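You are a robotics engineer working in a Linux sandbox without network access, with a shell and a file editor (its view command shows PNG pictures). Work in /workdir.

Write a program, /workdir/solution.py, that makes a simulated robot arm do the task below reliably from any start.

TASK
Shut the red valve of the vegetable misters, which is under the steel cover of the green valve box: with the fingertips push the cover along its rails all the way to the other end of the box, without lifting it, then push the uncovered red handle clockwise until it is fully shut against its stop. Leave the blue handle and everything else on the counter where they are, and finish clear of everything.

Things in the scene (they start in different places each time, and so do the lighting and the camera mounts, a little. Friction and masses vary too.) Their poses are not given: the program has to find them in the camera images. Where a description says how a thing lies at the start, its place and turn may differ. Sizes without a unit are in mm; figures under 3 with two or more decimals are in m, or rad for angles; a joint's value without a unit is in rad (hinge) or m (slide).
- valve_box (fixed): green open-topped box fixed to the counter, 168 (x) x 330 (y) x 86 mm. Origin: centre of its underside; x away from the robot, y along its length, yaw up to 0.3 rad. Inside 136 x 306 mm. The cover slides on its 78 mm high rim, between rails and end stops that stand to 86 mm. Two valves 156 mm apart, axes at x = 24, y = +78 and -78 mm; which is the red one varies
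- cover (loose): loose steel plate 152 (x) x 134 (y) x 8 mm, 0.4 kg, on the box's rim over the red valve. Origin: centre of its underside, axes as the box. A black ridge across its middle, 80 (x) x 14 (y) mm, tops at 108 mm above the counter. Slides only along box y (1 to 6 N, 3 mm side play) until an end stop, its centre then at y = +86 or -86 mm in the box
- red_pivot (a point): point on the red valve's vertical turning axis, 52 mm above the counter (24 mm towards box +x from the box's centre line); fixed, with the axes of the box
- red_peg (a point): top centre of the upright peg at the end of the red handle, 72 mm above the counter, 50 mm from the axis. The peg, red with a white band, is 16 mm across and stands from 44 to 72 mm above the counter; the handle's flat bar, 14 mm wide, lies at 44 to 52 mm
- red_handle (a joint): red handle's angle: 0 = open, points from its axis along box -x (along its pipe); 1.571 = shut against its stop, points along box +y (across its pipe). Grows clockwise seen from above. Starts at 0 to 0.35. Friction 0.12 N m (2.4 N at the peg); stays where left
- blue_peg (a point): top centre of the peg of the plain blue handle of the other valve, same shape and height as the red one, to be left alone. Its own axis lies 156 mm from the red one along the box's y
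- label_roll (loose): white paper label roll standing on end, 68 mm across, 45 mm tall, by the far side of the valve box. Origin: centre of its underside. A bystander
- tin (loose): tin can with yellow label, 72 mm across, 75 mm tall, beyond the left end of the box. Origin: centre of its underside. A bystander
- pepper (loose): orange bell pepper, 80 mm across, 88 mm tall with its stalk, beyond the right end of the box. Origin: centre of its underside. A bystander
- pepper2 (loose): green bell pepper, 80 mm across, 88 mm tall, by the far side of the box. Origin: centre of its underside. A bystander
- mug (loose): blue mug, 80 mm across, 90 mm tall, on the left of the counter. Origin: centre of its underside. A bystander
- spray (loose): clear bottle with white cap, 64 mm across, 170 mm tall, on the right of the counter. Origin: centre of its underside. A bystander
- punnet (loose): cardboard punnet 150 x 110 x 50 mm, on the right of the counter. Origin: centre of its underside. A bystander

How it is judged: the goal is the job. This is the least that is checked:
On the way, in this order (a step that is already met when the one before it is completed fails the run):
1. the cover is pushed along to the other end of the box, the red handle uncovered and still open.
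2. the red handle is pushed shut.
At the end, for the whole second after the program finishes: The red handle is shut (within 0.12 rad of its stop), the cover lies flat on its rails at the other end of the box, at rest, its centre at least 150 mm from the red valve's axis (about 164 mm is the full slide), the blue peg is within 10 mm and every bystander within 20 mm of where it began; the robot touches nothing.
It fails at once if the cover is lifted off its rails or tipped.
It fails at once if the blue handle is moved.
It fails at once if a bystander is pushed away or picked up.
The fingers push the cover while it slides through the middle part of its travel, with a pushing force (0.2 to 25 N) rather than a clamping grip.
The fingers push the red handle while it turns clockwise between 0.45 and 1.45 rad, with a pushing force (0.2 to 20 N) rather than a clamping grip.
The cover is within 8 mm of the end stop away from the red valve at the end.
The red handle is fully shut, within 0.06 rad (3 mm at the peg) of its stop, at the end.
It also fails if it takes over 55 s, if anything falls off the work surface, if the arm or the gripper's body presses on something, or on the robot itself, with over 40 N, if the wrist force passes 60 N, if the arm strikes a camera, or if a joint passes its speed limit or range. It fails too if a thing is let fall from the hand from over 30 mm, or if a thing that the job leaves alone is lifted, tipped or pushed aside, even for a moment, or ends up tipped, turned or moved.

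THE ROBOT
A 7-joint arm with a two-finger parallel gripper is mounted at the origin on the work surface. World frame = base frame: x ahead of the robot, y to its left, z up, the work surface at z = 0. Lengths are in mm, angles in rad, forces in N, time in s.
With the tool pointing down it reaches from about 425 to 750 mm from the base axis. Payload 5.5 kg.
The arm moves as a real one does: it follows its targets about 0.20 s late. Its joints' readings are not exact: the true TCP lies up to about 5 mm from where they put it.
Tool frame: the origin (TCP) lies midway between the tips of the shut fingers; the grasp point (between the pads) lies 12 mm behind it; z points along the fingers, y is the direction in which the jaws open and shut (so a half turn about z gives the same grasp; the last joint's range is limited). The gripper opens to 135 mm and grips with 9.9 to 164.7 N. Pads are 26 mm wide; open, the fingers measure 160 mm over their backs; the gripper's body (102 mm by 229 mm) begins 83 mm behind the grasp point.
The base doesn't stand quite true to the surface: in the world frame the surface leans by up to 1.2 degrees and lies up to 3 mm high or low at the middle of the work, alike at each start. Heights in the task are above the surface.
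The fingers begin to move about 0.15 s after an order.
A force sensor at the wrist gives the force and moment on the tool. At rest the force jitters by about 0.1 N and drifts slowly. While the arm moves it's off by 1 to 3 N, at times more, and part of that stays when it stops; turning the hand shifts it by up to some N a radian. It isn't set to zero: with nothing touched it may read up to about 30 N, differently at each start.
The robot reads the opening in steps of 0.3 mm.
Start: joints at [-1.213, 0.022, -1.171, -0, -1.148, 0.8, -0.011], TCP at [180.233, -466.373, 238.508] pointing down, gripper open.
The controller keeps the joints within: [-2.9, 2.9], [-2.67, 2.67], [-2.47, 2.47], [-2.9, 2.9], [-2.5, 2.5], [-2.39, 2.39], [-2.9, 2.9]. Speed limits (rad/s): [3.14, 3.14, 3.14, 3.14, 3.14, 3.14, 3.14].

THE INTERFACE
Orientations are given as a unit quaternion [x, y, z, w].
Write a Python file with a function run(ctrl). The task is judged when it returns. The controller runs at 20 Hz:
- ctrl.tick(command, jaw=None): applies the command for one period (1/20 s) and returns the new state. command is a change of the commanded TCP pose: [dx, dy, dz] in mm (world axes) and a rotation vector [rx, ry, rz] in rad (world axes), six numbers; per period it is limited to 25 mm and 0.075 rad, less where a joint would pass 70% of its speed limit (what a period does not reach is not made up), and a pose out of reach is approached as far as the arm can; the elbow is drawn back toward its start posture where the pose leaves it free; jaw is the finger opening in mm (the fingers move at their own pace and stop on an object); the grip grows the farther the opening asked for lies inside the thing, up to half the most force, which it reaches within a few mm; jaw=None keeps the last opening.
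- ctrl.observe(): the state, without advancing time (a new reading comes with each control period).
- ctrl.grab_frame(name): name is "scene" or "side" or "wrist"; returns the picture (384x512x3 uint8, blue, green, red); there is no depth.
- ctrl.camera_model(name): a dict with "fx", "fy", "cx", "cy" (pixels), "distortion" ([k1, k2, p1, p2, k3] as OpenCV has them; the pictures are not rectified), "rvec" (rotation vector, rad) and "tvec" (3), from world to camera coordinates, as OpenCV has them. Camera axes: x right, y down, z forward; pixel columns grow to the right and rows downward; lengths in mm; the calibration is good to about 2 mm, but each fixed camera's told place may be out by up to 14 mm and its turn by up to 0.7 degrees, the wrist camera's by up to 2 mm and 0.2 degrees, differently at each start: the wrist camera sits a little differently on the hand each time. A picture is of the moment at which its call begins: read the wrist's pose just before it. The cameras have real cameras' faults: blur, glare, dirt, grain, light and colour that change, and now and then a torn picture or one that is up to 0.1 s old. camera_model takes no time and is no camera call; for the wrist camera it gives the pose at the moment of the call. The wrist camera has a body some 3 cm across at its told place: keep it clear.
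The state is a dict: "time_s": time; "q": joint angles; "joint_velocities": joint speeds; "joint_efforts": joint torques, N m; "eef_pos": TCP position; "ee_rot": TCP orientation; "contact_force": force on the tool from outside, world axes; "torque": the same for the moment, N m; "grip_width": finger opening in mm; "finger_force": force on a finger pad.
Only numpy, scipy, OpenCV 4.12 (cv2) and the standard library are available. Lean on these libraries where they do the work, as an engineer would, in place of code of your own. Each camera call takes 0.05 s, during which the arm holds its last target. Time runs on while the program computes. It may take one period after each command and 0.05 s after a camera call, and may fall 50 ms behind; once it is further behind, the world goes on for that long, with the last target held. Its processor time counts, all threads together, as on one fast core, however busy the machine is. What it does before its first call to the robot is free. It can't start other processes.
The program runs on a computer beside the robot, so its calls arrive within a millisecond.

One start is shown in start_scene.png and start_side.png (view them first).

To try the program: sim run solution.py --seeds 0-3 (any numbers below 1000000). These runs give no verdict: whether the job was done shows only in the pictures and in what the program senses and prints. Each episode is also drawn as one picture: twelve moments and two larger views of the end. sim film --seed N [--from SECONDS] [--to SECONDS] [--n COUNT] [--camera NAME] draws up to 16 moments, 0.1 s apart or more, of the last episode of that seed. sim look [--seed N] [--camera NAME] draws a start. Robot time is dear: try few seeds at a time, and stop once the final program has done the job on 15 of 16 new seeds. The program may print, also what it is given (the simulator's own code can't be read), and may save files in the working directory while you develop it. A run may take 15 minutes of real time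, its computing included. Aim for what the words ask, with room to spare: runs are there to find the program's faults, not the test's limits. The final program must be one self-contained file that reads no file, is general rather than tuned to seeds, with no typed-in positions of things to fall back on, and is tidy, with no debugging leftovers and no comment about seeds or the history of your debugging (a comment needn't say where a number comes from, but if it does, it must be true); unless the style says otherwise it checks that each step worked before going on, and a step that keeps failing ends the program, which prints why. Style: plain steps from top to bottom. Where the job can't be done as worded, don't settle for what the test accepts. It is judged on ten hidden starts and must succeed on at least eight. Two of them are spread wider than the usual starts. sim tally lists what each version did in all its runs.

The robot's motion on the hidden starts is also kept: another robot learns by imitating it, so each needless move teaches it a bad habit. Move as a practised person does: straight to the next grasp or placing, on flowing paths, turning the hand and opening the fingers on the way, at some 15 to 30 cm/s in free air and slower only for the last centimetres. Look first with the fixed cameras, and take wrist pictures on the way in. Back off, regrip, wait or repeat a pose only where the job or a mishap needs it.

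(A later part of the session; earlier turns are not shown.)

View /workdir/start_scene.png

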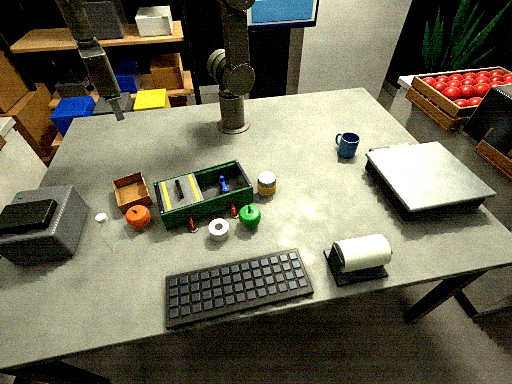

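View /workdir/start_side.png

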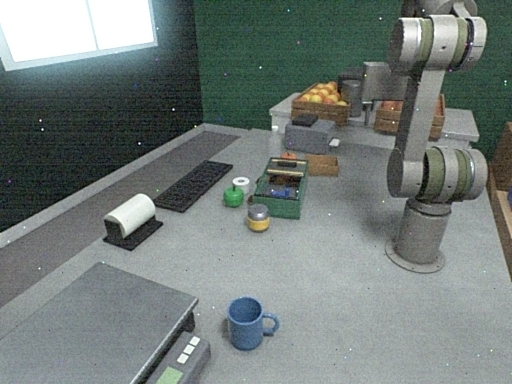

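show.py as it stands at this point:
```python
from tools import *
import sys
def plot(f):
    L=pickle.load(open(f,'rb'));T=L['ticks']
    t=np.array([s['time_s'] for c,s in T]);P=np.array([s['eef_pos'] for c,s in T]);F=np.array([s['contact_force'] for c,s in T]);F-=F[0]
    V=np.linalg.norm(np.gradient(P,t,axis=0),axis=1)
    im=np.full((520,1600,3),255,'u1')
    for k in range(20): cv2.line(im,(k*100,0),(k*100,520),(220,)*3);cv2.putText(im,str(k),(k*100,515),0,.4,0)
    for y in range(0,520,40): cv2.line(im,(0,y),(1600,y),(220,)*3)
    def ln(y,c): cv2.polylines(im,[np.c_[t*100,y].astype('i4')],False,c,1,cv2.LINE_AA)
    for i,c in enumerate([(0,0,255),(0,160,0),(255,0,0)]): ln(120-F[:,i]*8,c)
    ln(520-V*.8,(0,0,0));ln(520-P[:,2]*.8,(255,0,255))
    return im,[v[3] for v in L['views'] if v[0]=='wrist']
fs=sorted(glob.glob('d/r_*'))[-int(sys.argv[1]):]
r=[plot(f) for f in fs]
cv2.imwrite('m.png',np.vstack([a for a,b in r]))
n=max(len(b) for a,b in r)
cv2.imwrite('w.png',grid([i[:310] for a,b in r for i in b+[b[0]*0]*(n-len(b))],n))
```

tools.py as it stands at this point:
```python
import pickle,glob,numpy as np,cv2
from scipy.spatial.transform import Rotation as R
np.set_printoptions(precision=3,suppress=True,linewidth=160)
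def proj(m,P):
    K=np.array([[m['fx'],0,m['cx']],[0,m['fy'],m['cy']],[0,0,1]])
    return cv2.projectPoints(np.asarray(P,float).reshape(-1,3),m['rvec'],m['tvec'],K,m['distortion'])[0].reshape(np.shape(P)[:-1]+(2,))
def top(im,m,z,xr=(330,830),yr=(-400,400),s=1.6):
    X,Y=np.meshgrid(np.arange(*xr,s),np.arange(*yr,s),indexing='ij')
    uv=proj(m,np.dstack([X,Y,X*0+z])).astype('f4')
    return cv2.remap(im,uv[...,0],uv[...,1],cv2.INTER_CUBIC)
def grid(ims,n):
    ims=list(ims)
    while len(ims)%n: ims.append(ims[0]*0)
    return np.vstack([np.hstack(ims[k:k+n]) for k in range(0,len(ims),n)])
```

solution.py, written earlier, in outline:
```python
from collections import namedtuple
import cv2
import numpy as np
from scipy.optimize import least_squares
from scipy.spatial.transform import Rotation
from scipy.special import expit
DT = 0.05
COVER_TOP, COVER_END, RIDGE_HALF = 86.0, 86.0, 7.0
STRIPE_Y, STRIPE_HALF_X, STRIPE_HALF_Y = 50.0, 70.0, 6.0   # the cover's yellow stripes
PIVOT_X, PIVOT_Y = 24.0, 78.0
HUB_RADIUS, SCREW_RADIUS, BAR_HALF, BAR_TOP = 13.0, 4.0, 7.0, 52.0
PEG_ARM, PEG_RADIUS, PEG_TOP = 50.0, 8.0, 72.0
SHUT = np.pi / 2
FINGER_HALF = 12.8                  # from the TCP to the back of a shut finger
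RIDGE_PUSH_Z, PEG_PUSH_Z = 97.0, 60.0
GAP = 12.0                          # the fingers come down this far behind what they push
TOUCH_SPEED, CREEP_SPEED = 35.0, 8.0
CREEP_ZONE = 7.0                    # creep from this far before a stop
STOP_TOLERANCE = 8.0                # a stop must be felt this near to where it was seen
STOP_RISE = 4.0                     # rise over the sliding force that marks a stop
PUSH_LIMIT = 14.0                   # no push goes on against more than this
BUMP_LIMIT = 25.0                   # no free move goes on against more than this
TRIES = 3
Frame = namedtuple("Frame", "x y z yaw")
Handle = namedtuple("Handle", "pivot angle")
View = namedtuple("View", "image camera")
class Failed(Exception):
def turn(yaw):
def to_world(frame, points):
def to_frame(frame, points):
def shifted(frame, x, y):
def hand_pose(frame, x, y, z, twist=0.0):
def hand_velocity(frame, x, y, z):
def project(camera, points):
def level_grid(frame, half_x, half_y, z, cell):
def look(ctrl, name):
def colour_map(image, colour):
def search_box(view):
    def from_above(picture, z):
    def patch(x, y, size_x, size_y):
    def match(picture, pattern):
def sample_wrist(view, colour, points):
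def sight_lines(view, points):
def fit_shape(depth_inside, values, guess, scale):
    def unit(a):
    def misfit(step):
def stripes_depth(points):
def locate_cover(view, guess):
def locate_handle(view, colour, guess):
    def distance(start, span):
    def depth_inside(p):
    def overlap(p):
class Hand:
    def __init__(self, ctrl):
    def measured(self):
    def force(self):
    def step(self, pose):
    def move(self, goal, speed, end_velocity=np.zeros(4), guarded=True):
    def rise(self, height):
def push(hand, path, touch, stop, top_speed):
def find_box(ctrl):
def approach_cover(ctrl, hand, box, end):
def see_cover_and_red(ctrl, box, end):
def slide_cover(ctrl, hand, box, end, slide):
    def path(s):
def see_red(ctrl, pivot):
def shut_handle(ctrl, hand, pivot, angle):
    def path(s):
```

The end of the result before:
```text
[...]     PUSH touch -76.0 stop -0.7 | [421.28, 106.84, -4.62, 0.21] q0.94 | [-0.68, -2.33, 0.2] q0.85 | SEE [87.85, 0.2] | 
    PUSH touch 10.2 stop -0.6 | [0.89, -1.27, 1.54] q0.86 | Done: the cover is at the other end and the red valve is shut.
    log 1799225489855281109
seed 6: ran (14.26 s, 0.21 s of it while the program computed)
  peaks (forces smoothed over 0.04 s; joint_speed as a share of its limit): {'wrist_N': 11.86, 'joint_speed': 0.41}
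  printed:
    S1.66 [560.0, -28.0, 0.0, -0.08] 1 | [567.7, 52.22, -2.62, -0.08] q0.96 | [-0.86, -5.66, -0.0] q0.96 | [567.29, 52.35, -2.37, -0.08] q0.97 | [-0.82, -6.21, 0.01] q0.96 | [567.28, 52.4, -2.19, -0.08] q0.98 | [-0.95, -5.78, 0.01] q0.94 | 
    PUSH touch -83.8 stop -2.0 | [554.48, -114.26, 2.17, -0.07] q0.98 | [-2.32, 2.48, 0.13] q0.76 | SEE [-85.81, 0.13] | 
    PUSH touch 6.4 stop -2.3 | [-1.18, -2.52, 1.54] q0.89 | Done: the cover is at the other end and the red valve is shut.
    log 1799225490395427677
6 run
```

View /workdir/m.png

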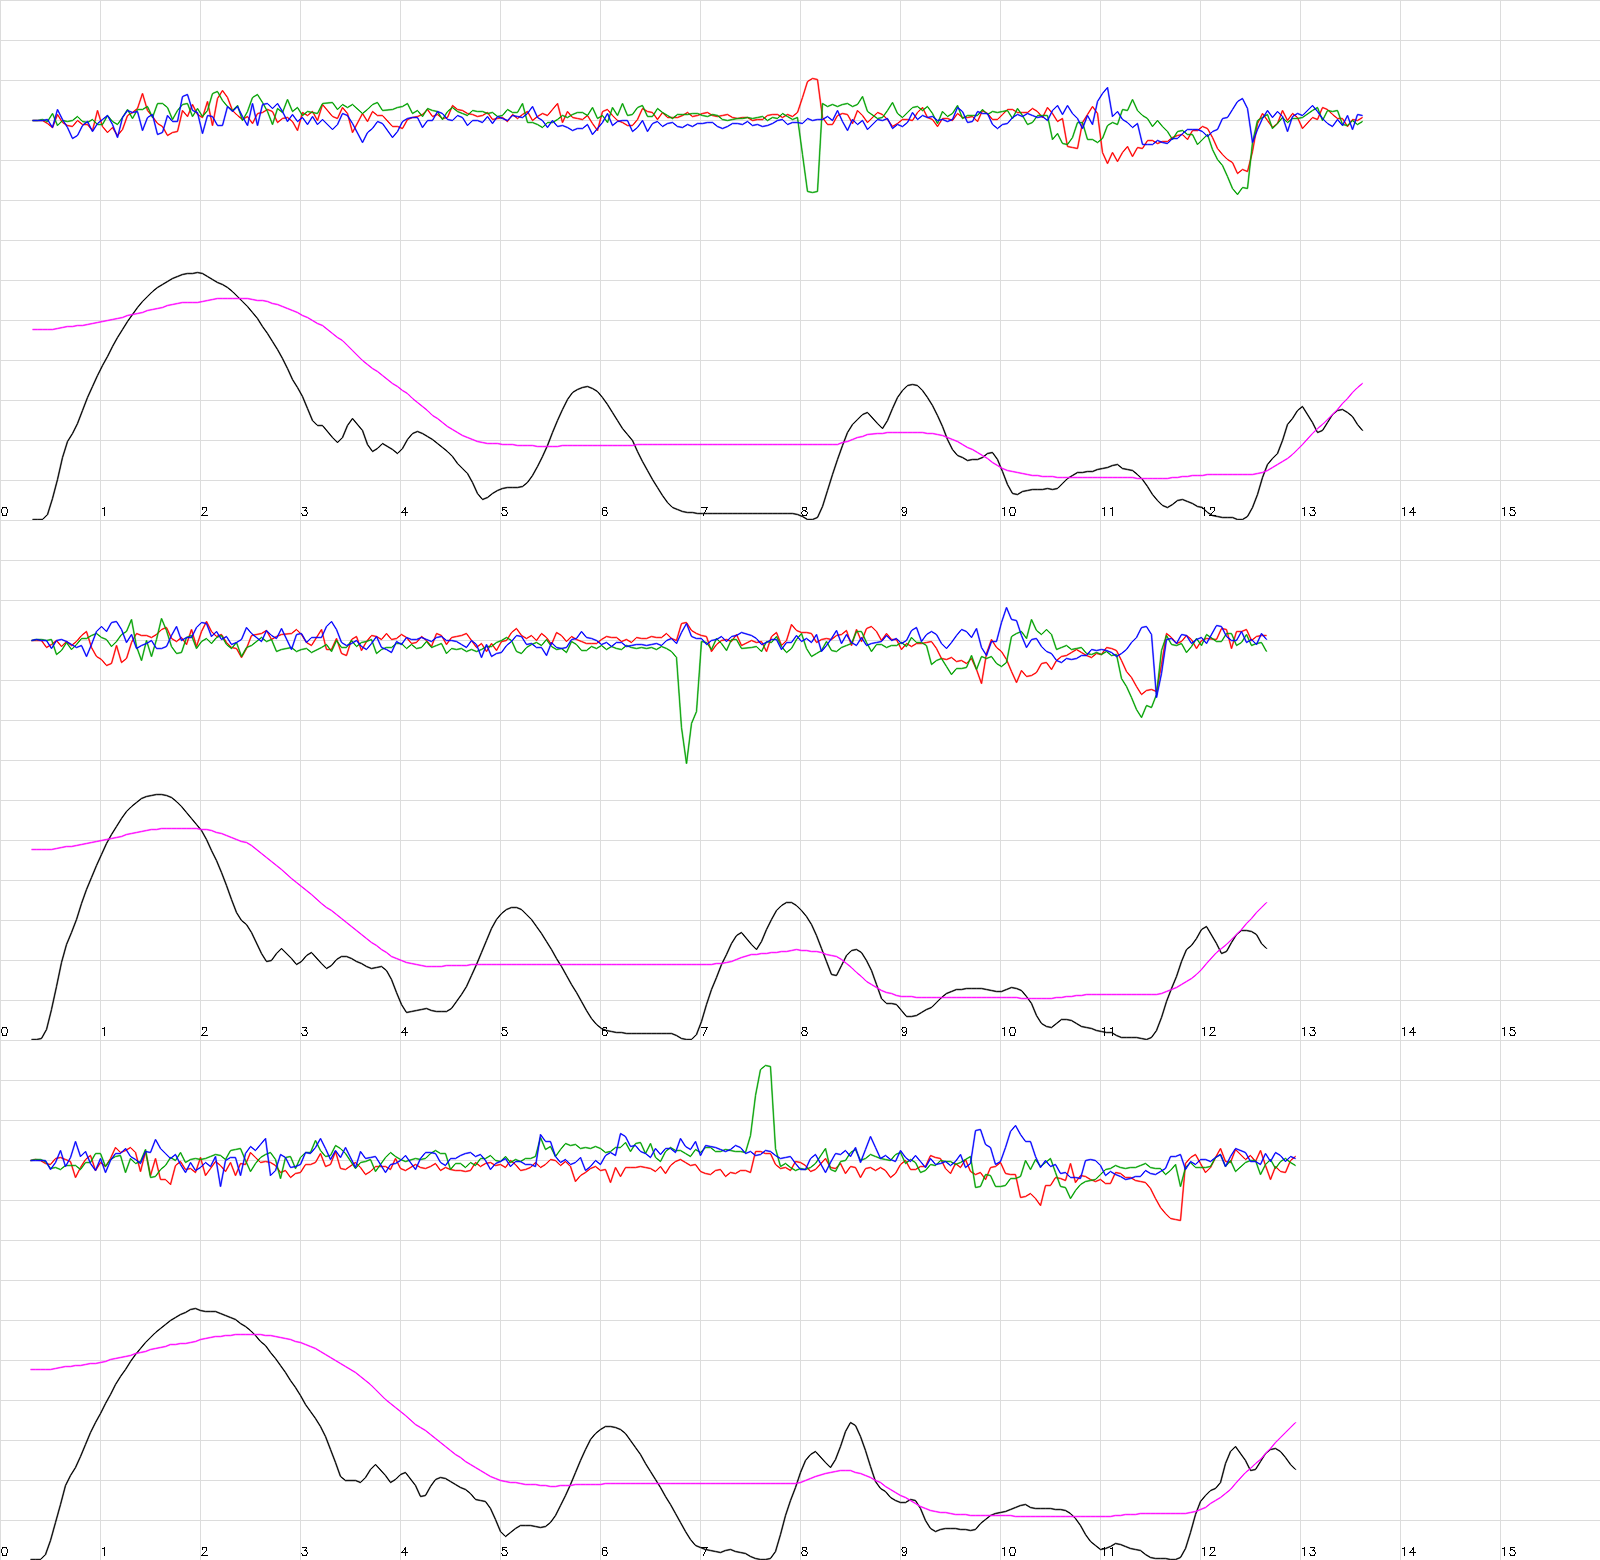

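```bash
cd /workdir; ls -t pics | head -6; cp $(ls -t pics/film_*_2.png | head -1) f.png; sim run dev.py --seeds 7-14 | grep -v -e drawn -e log; python3 show.py 8; python3 -c "
import cv2;a=cv2.imread('w.png');cv2.imwrite('w.png',cv2.resize(a,None,fx=.75,fy=.75,interpolation=cv2.INTER_AREA))"
```

View /workdir/f.png

View /workdir/w.png

```text
film_28_6.png
film_28_5.png
film_28_4.png
film_28_3.png
film_28_2.png
film_28_1.png
seed 7: ran (13.87 s, 0.22 s of it while the program computed)
  peaks (forces smoothed over 0.04 s; joint_speed as a share of its limit): {'wrist_N': 13.08, 'joint_speed': 0.43}
  printed:
    S3.03 [464.0, -92.0, 0.0, 0.2] 1 | [465.13, -30.03, -0.34, 0.19] q0.99 | [2.14, -0.91, 0.21] q0.95 | [464.79, -30.08, -0.23, 0.19] q0.99 | [2.23, -0.96, 0.21] q0.96 | [464.61, -30.09, -0.15, 0.19] q0.99 | [2.45, -0.95, 0.21] q0.96 | 
    PUSH touch -78.9 stop -3.1 | [496.28, -189.32, 2.47, 0.19] q0.98 | [1.45, 4.16, 0.18] q0.79 | SEE [-87.54, 0.18] | 
    PUSH touch 8.9 stop 0.1 | [1.09, -2.58, 1.54] q0.88 | Done: the cover is at the other end and the red valve is shut.
seed 8: ran (14.62 s, 0.22 s of it while the program computed)
  peaks (forces smoothed over 0.04 s; joint_speed as a share of its limit): {'wrist_N': 13.42, 'joint_speed': 0.42}
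  printed:
    S2.60 [464.0, 108.0, 0.0, 0.16] 1 | [428.94, 193.63, -4.96, 0.17] q0.99 | [1.49, -5.81, 0.16] q0.95 | [428.69, 193.56, -4.75, 0.17] q0.99 | [1.6, -5.86, 0.16] q0.95 | [429.17, 193.57, -4.51, 0.17] q0.99 | [1.18, -5.98, 0.16] q0.94 | 
    PUSH touch -83.9 stop -3.1 | [453.88, 36.02, 2.18, 0.17] q0.99 | [0.15, 13.33, 0.05] q0.70 | SEE [-88.99, 0.05] | 
    PUSH touch 2.6 stop -1.0 | [-0.34, -3.75, 1.56] q0.88 | Done: the cover is at the other end and the red valve is shut.
seed 9: ran (14.87 s, 0.22 s of it while the program computed)
  peaks (forces smoothed over 0.04 s; joint_speed as a share of its limit): {'wrist_N': 9.93, 'joint_speed': 0.41}
  printed:
    S2.77 [564.0, 76.0, 0.0, 0.12] 1 | [560.95, 150.11, -4.87, 0.13] q0.99 | [0.63, -5.21, 0.02] q0.97 | [560.7, 150.04, -4.98, 0.13] q0.99 | [0.98, -5.48, 0.03] q0.97 | [560.43, 150.0, -4.97, 0.13] q0.98 | [1.15, -5.25, 0.03] q0.96 | 
    PUSH touch -83.2 stop -2.3 | [582.47, -14.66, -1.39, 0.14] q0.99 | [0.97, 4.96, 0.13] q0.81 | SEE [-87.85, 0.13] | 
    PUSH touch 6.7 stop -0.2 | [1.24, -2.51, 1.55] q0.87 | Done: the cover is at the other end and the red valve is shut.
seed 10: ran (13.61 s, 0.21 s of it while the program computed)
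  peaks (forces smoothed over 0.04 s; joint_speed as a share of its limit): {'wrist_N': 11.82, 'joint_speed': 0.42}
  printed:
    S2.89 [476.0, -96.0, 0.0, -0.32] -1 | [455.33, -188.64, -1.07, -0.29] q1.00 | [-2.86, -0.28, 0.28] q0.96 | [454.86, -188.49, -0.57, -0.29] q1.00 | [-2.55, -0.61, 0.29] q0.95 | [454.98, -188.42, -0.55, -0.29] q0.99 | [-2.65, -0.51, 0.28] q0.95 | 
    PUSH touch -77.5 stop 3.4 | [500.34, -35.17, -2.23, -0.29] q0.99 | [-0.24, -6.18, 0.37] q0.85 | SEE [88.58, 0.37] | 
    PUSH touch 18.4 stop -3.0 | [-4.08, -3.55, 1.58] q0.88 | Done: the cover is at the other end and the red valve is shut.
seed 11: ran (13.67 s, 0.22 s of it while the program computed)
  peaks (forces smoothed over 0.04 s; joint_speed as a share of its limit): {'wrist_N': 14.1, 'joint_speed': 0.41}
  printed:
    S2.70 [412.0, -92.0, 0.0, -0.28] 1 | [445.87, -8.4, -1.77, -0.29] q0.99 | [1.71, 3.36, 0.17] q0.96 | [445.73, -8.38, -1.69, -0.29] q0.99 | [1.69, 3.18, 0.17] q0.96 | [445.86, -8.47, -1.46, -0.29] q0.99 | [1.4, 2.97, 0.18] q0.96 | 
    PUSH touch -74.8 stop -0.7 | [400.45, -161.43, 1.63, -0.28] q0.99 | [0.39, 1.66, 0.32] q0.74 | SEE [-86.46, 0.32] | 
    PUSH touch 15.9 stop -2.0 | [-0.06, -4.42, 1.57] q0.86 | Done: the cover is at the other end and the red valve is shut.
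seed 12: ran (14.96 s, 0.21 s of it while the program computed)
  peaks (forces smoothed over 0.04 s; joint_speed as a share of its limit): {'wrist_N': 9.72, 'joint_speed': 0.41}
  printed:
    S2.65 [500.0, 180.0, 0.0, -0.2] -1 | [467.75, 101.91, -4.49, -0.2] q0.99 | [0.38, 1.22, 0.22] q0.91 | [468.01, 101.84, -4.02, -0.2] q0.99 | [0.07, 0.92, 0.22] q0.91 | [467.63, 101.98, -3.8, -0.2] q0.99 | [0.5, 0.49, 0.22] q0.92 | 
    PUSH touch -78.9 stop 0.8 | [501.06, 263.9, -6.87, -0.2] q0.99 | [1.09, -2.12, 0.23] q0.73 | SEE [88.57, 0.23] | 
    PUSH touch 11.7 stop 0.1 | [-1.19, -1.64, 1.59] q0.66 | Done: the cover is at the other end and the red valve is shut.
seed 13: ran (14.01 s, 0.21 s of it while the program computed)
  peaks (forces smoothed over 0.04 s; joint_speed as a share of its limit): {'wrist_N': 12.38, 'joint_speed': 0.41}
  printed:
    S3.32 [488.0, -36.0, 0.0, -0.2] 1 | [509.07, 37.78, -3.11, -0.21] q0.99 | [-0.19, -4.51, 0.17] q0.96 | [508.74, 37.82, -2.86, -0.21] q0.99 | [0.06, -4.61, 0.16] q0.97 | [508.6, 37.81, -2.76, -0.21] q0.99 | [0.22, -4.4, 0.15] q0.96 | 
    PUSH touch -82.5 stop -2.7 | [473.8, -123.42, 1.18, -0.2] q0.99 | [0.07, 6.24, 0.2] q0.73 | SEE [-88.69, 0.2] | 
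    PUSH touch 10.1 stop -1.8 | [0.4, -2.88, 1.54] q0.85 | Done: the cover is at the other end and the red valve is shut.
seed 14: ran (9.37 s, 0.22 s of it while the program computed)
  peaks (forces smoothed over 0.04 s; joint_speed as a share of its limit): {'wrist_N': 11.59, 'joint_speed': 0.2}
  printed:
    S2.90 [536.0, -92.0, 0.0, 0.16] -1 | [552.87, -181.75, -1.59, 0.17] q0.97 | [-0.89, 4.49, 0.05] q0.95 | [552.5, -181.62, -1.57, 0.17] q0.97 | [-0.38, 4.27, 0.04] q0.95 | [552.72, -181.35, -1.85, 0.18] q0.97 | [-0.21, 4.27, 0.03] q0.95 | 
    PUSH touch -82.3 stop -1.0 | [523.62, -16.49, -3.14, 0.17] q0.98 | [-3.02, 1.03, 0.14] q0.49 | [523.77, -16.38, -3.23, 0.17] q0.98 | [-2.5, 1.4, 0.2] q0.52 | [523.71, -16.37, -3.23, 0.17] q0.98 | [-2.51, 1.37, 0.17] q0.53 | Stopped: after the push the wrist camera does not show the cover and the red handle.
8 run
```

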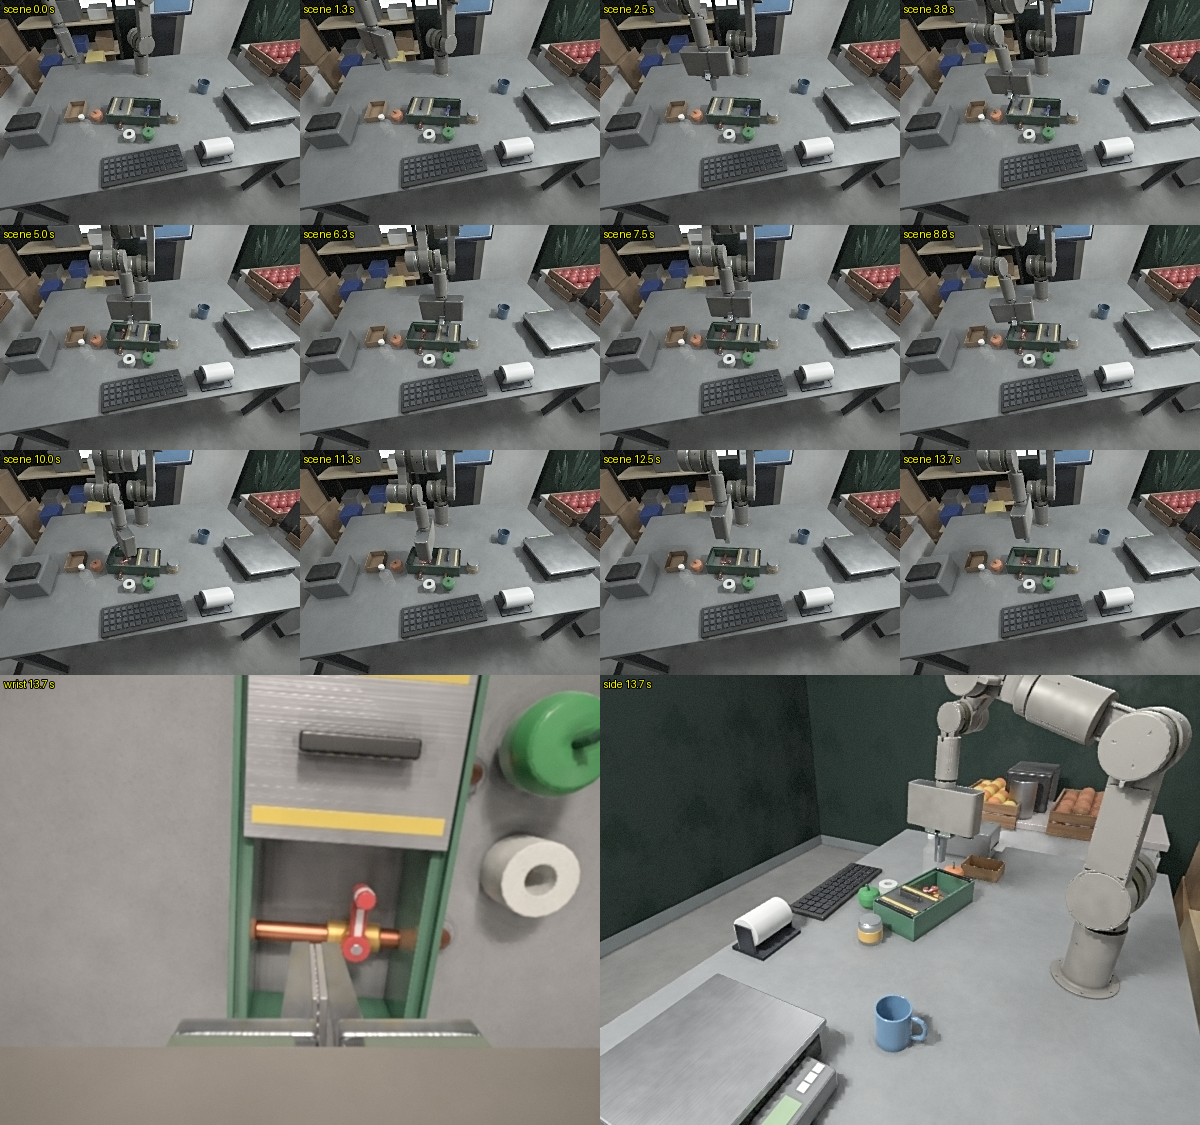

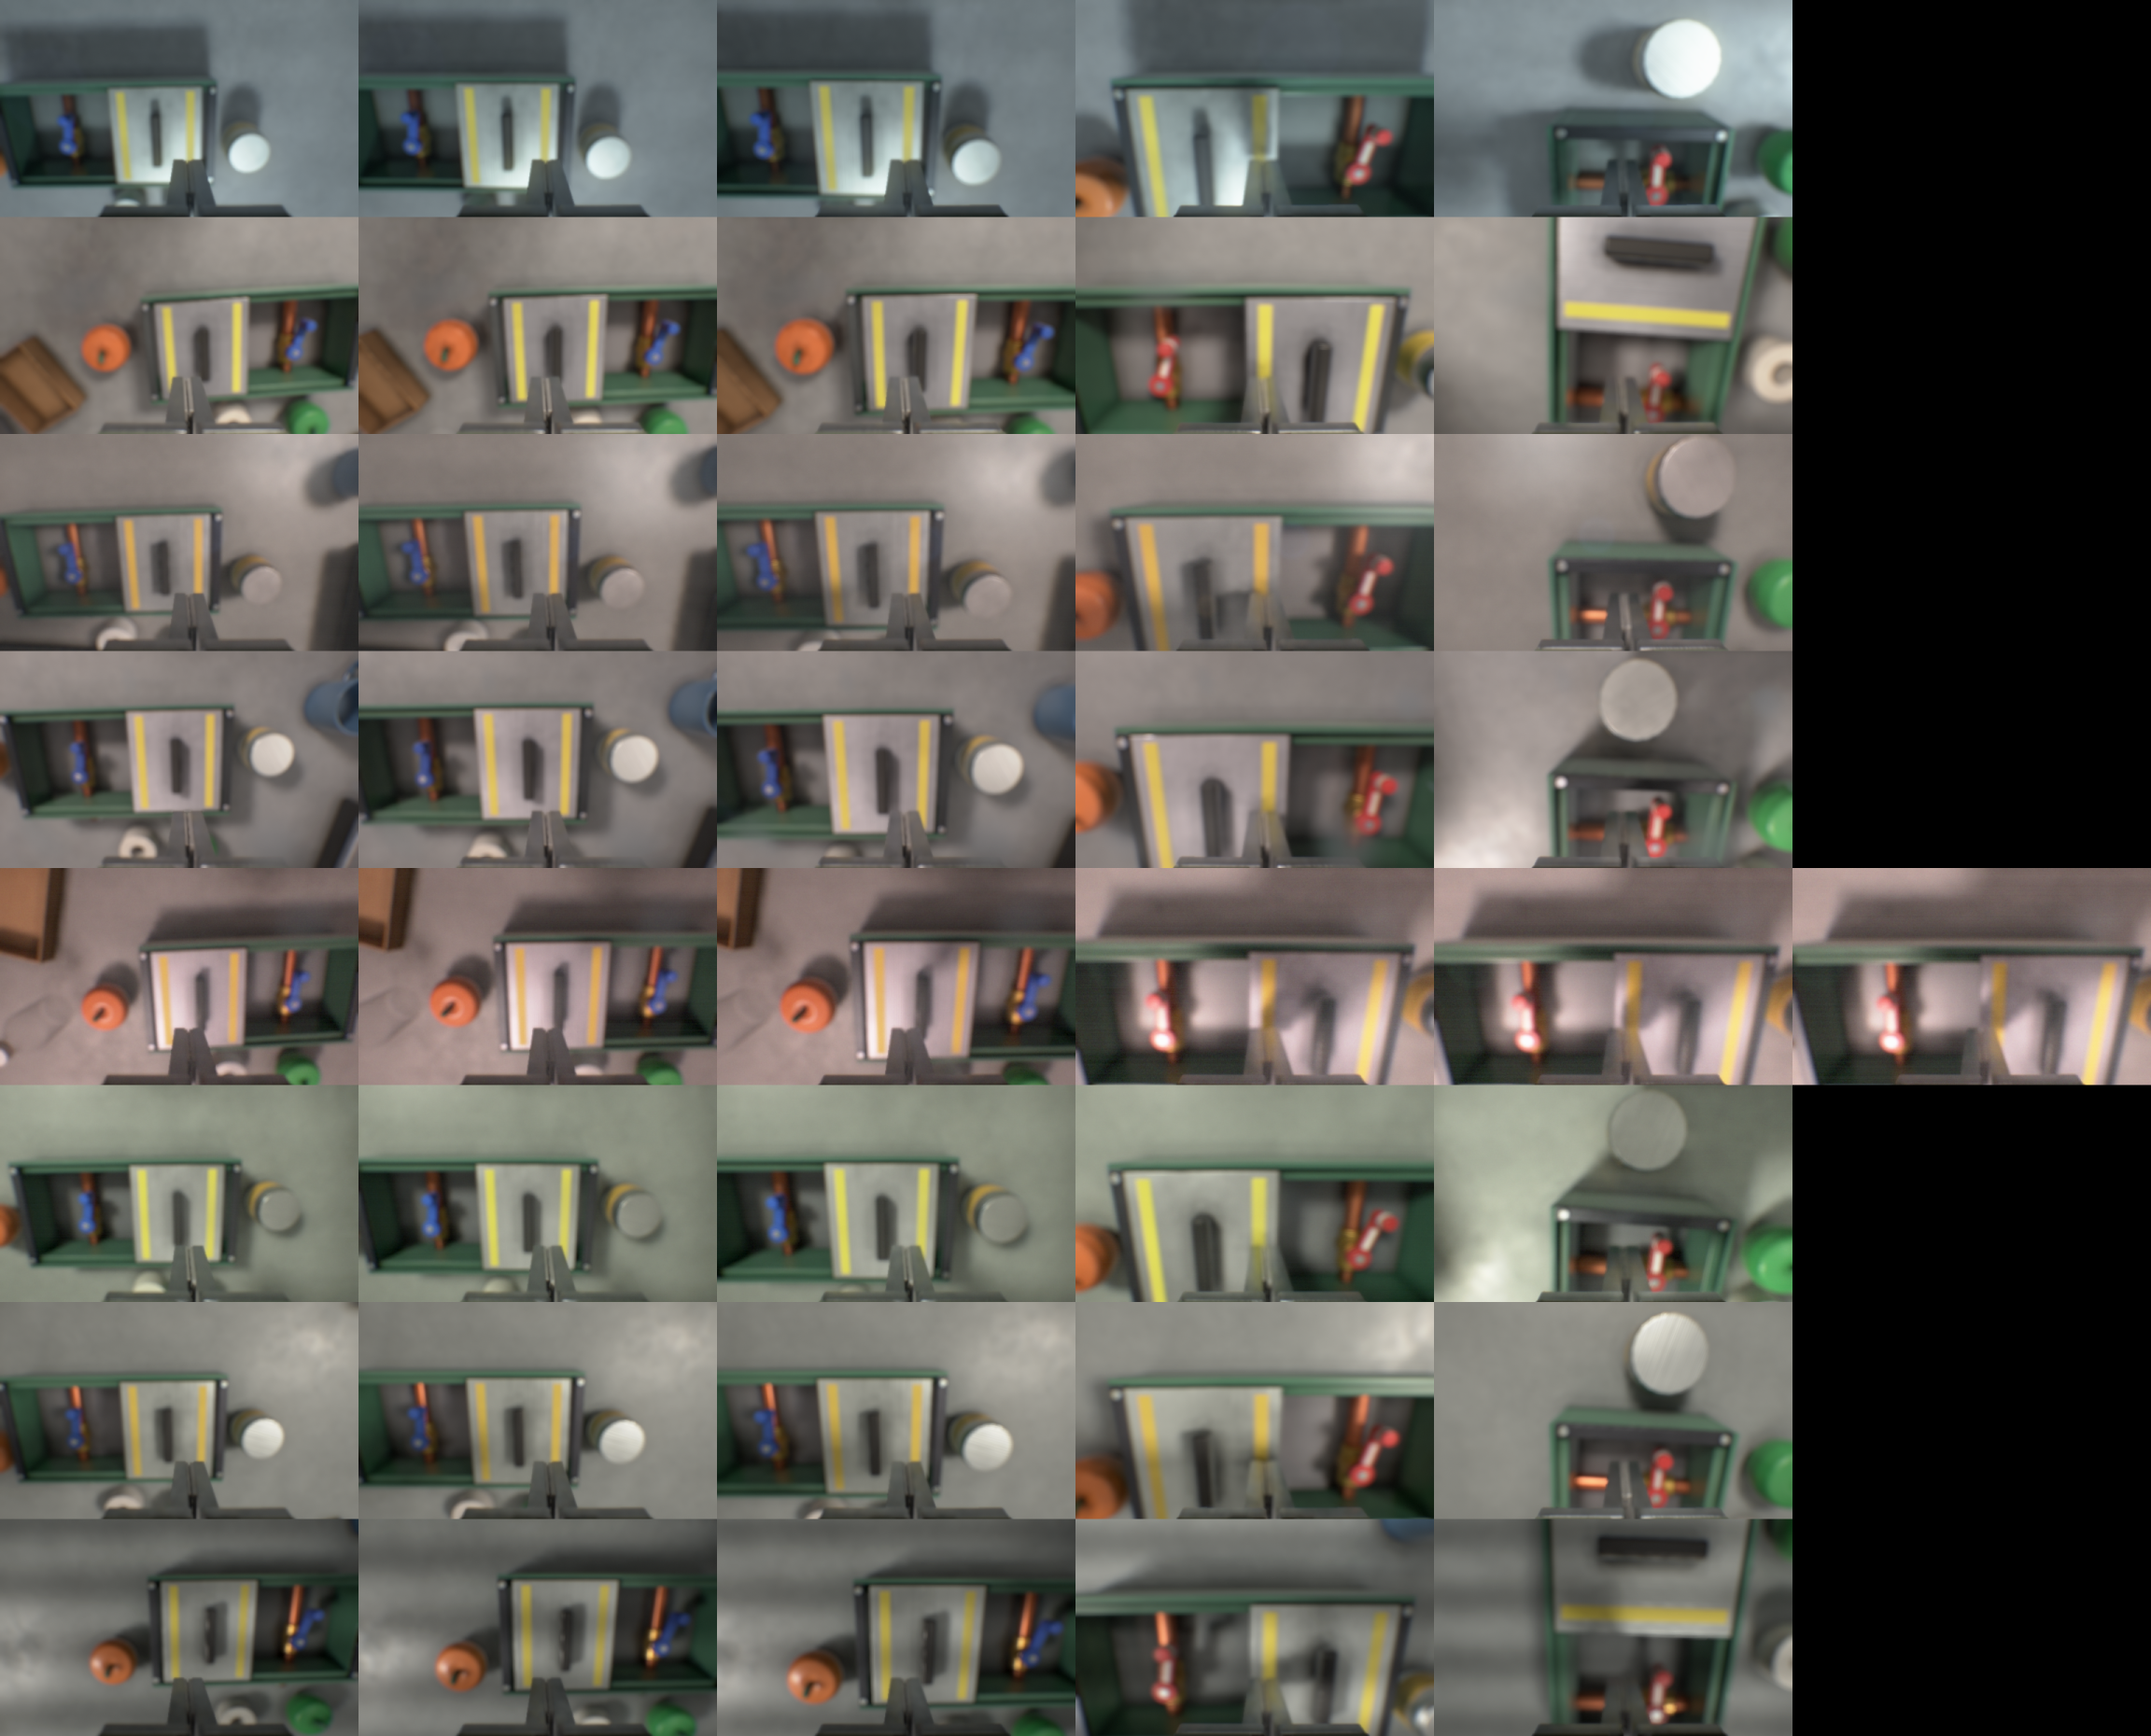

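```bash
cd /workdir; cat > t.py <<'E'
from tools import *
import solution as S
from solution import *
o=S.fit_shape;Q=[]
def fs(*a):
    r=o(*a);Q.append(r);return r
S.fit_shape=fs
cases=[]
for f in sorted(glob.glob('d/r_*'))[2:]:
    L=pickle.load(open(f,'rb'));V=[View(v[3],v[2]) for v in L['views']]
    _,box,end=search_box(V[0]);c=locate_cover(V[2],shifted(box,0,end*78));b=locate_handle(V[2],'blue',shifted(c,24,-end*156))
    cases.append((V,shifted(b.pivot,0,end*156),b.pivot))
cm=S.colour_map
def mk(k,off,pw=1):
    def m(image,colour):
        if colour!='red':return cm(image,colour)
        b,g,r=cv2.split(cv2.GaussianBlur(image.astype('f4'),(0,0),.7))
        return (r-g-k*np.abs(g-b))/((b+g+r)/3+off)
    return m
for k,off in[(1,25),(1,100),(1,1000),(2,25),(2,100),(2,1000),(3,300)]:
    S.colour_map=mk(k,off);print(k,off)
    for i in(4,5):
        Q.clear()
        for V,p,b in cases: locate_handle(V[i],'red',p)
        print(' q',np.array([q[1] for q in Q]).round(2));print(' a',np.array([q[0][2] for q in Q]).round(2))
    Q.clear()
    for V,p,b in cases: locate_handle(V[2],'red',b)
    print(' null',np.array([q[1] for q in Q]).round(2))
E
python3 t.py
```

```text
1 25
 q [0.78 0.85 0.78 0.85 0.85 0.76 0.79 0.85 0.81 0.7  0.49 0.74 0.73 0.73]
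 a [0.06 0.17 0.02 0.31 0.2  0.13 0.18 0.37 0.13 0.05 0.13 0.32 0.2  0.24]
 q [0.86 0.86 0.88 0.87 0.86 0.89 0.88 0.87 0.87 0.88 0.52 0.87 0.85 0.66]
 a [1.55 1.56 1.55 1.58 1.54 1.54 1.55 1.57 1.55 1.56 0.2  1.57 1.54 1.58]
 null [ 0.34  0.23  0.04  0.42 -0.    0.24  0.07  0.25  0.3   0.14  0.03  0.16  0.14  0.29]
1 100
 q [0.79 0.86 0.81 0.86 0.86 0.8  0.82 0.87 0.83 0.73 0.55 0.76 0.78 0.76]
 a [0.06 0.18 0.02 0.31 0.21 0.12 0.18 0.37 0.14 0.05 0.06 0.31 0.21 0.24]
 q [0.86 0.89 0.89 0.86 0.87 0.9  0.9  0.87 0.87 0.89 0.56 0.89 0.86 0.7 ]
 a [1.55 1.56 1.55 1.58 1.55 1.54 1.55 1.58 1.55 1.55 0.1  1.56 1.54 1.58]
 null [ 0.33  0.23  0.05  0.44 -0.    0.23  0.06  0.28  0.3   0.11  0.04  0.15  0.11  0.31]
1 1000
 q [0.78 0.87 0.83 0.88 0.86 0.83 0.86 0.89 0.86 0.75 0.62 0.78 0.83 0.79]
 a [0.06 0.18 0.02 0.32 0.21 0.12 0.18 0.37 0.14 0.06 0.07 0.31 0.21 0.24]
 q [0.87 0.9  0.9  0.85 0.86 0.91 0.91 0.86 0.87 0.91 0.63 0.9  0.87 0.74]
 a [1.55 1.56 1.55 1.58 1.55 1.55 1.55 1.59 1.54 1.54 0.07 1.55 1.54 1.57]
 null [0.31 0.23 0.06 0.45 0.24 0.22 0.04 0.3  0.31 0.08 0.05 0.13 0.09 0.32]
2 25
 q [0.83 0.88 0.79 0.88 0.88 0.78 0.82 0.89 0.84 0.74 0.54 0.75 0.75 0.79]
 a [0.06 0.18 0.01 0.32 0.21 0.12 0.18 0.38 0.13 0.05 0.13 0.31 0.2  0.25]
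 q [0.89 0.88 0.9  0.89 0.88 0.9  0.9  0.89 0.89 0.9  0.56 0.88 0.86 0.86]
 a [1.56 1.57 1.56 1.59 1.55 1.55 1.55 1.6  1.55 1.56 0.19 1.57 1.54 1.87]
 null [ 0.31  0.11  0.03  0.19  0.2   0.15 -0.01  0.12  0.24  0.12  0.26  0.25  0.09  0.19]
2 100
 q [0.84 0.89 0.82 0.88 0.89 0.81 0.85 0.9  0.86 0.76 0.59 0.77 0.8  0.81]
 a [0.07 0.18 0.01 0.32 0.22 0.12 0.18 0.38 0.13 0.06 0.07 0.31 0.2  0.25]
 q [0.9  0.89 0.91 0.88 0.89 0.91 0.91 0.89 0.9  0.91 0.59 0.89 0.87 0.87]
 a [1.56 1.57 1.56 1.6  1.56 1.55 1.55 1.61 1.55 1.56 0.11 1.57 1.54 1.87]
 null [ 0.32  0.1   0.04  0.19  0.18  0.14 -0.02  0.13  0.26  0.1   0.26  0.26  0.08  0.18]
2 1000
 q [0.84 0.9  0.84 0.89 0.9  0.84 0.87 0.91 0.89 0.78 0.64 0.78 0.85 0.85]
 a [0.07 0.19 0.01 0.32 0.22 0.12 0.18 0.38 0.13 0.06 0.07 0.31 0.21 0.25]
 q [0.9  0.91 0.91 0.86 0.89 0.92 0.92 0.91 0.9  0.92 0.64 0.89 0.88 0.88]
 a [1.56 1.57 1.56 1.61 1.57 1.55 1.56 1.77 1.55 1.55 0.07 1.56 1.55 1.86]
 null [ 0.31  0.09  0.05  0.2   0.15  0.13 -0.02  0.14  0.27  0.07  0.26  0.15  0.08  0.18]
3 300
 q [0.86 0.89 0.82 0.89 0.9  0.82 0.86 0.9  0.88 0.78 0.62 0.75 0.82 0.83]
 a [0.07 0.18 0.01 0.33 0.22 0.12 0.18 0.39 0.13 0.06 0.07 0.31 0.2  0.25]
 q [0.89 0.89 0.89 0.86 0.89 0.91 0.91 0.91 0.89 0.91 0.62 0.85 0.86 0.91]
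 a [1.57 1.58 1.56 1.62 1.57 1.56 1.56 1.77 1.55 1.56 0.08 1.57 1.55 1.86]
 null [ 0.25  0.34  0.19  0.08  0.25  0.02 -0.01  0.29  0.08  0.04  0.37  0.17  0.01  0.24]
```

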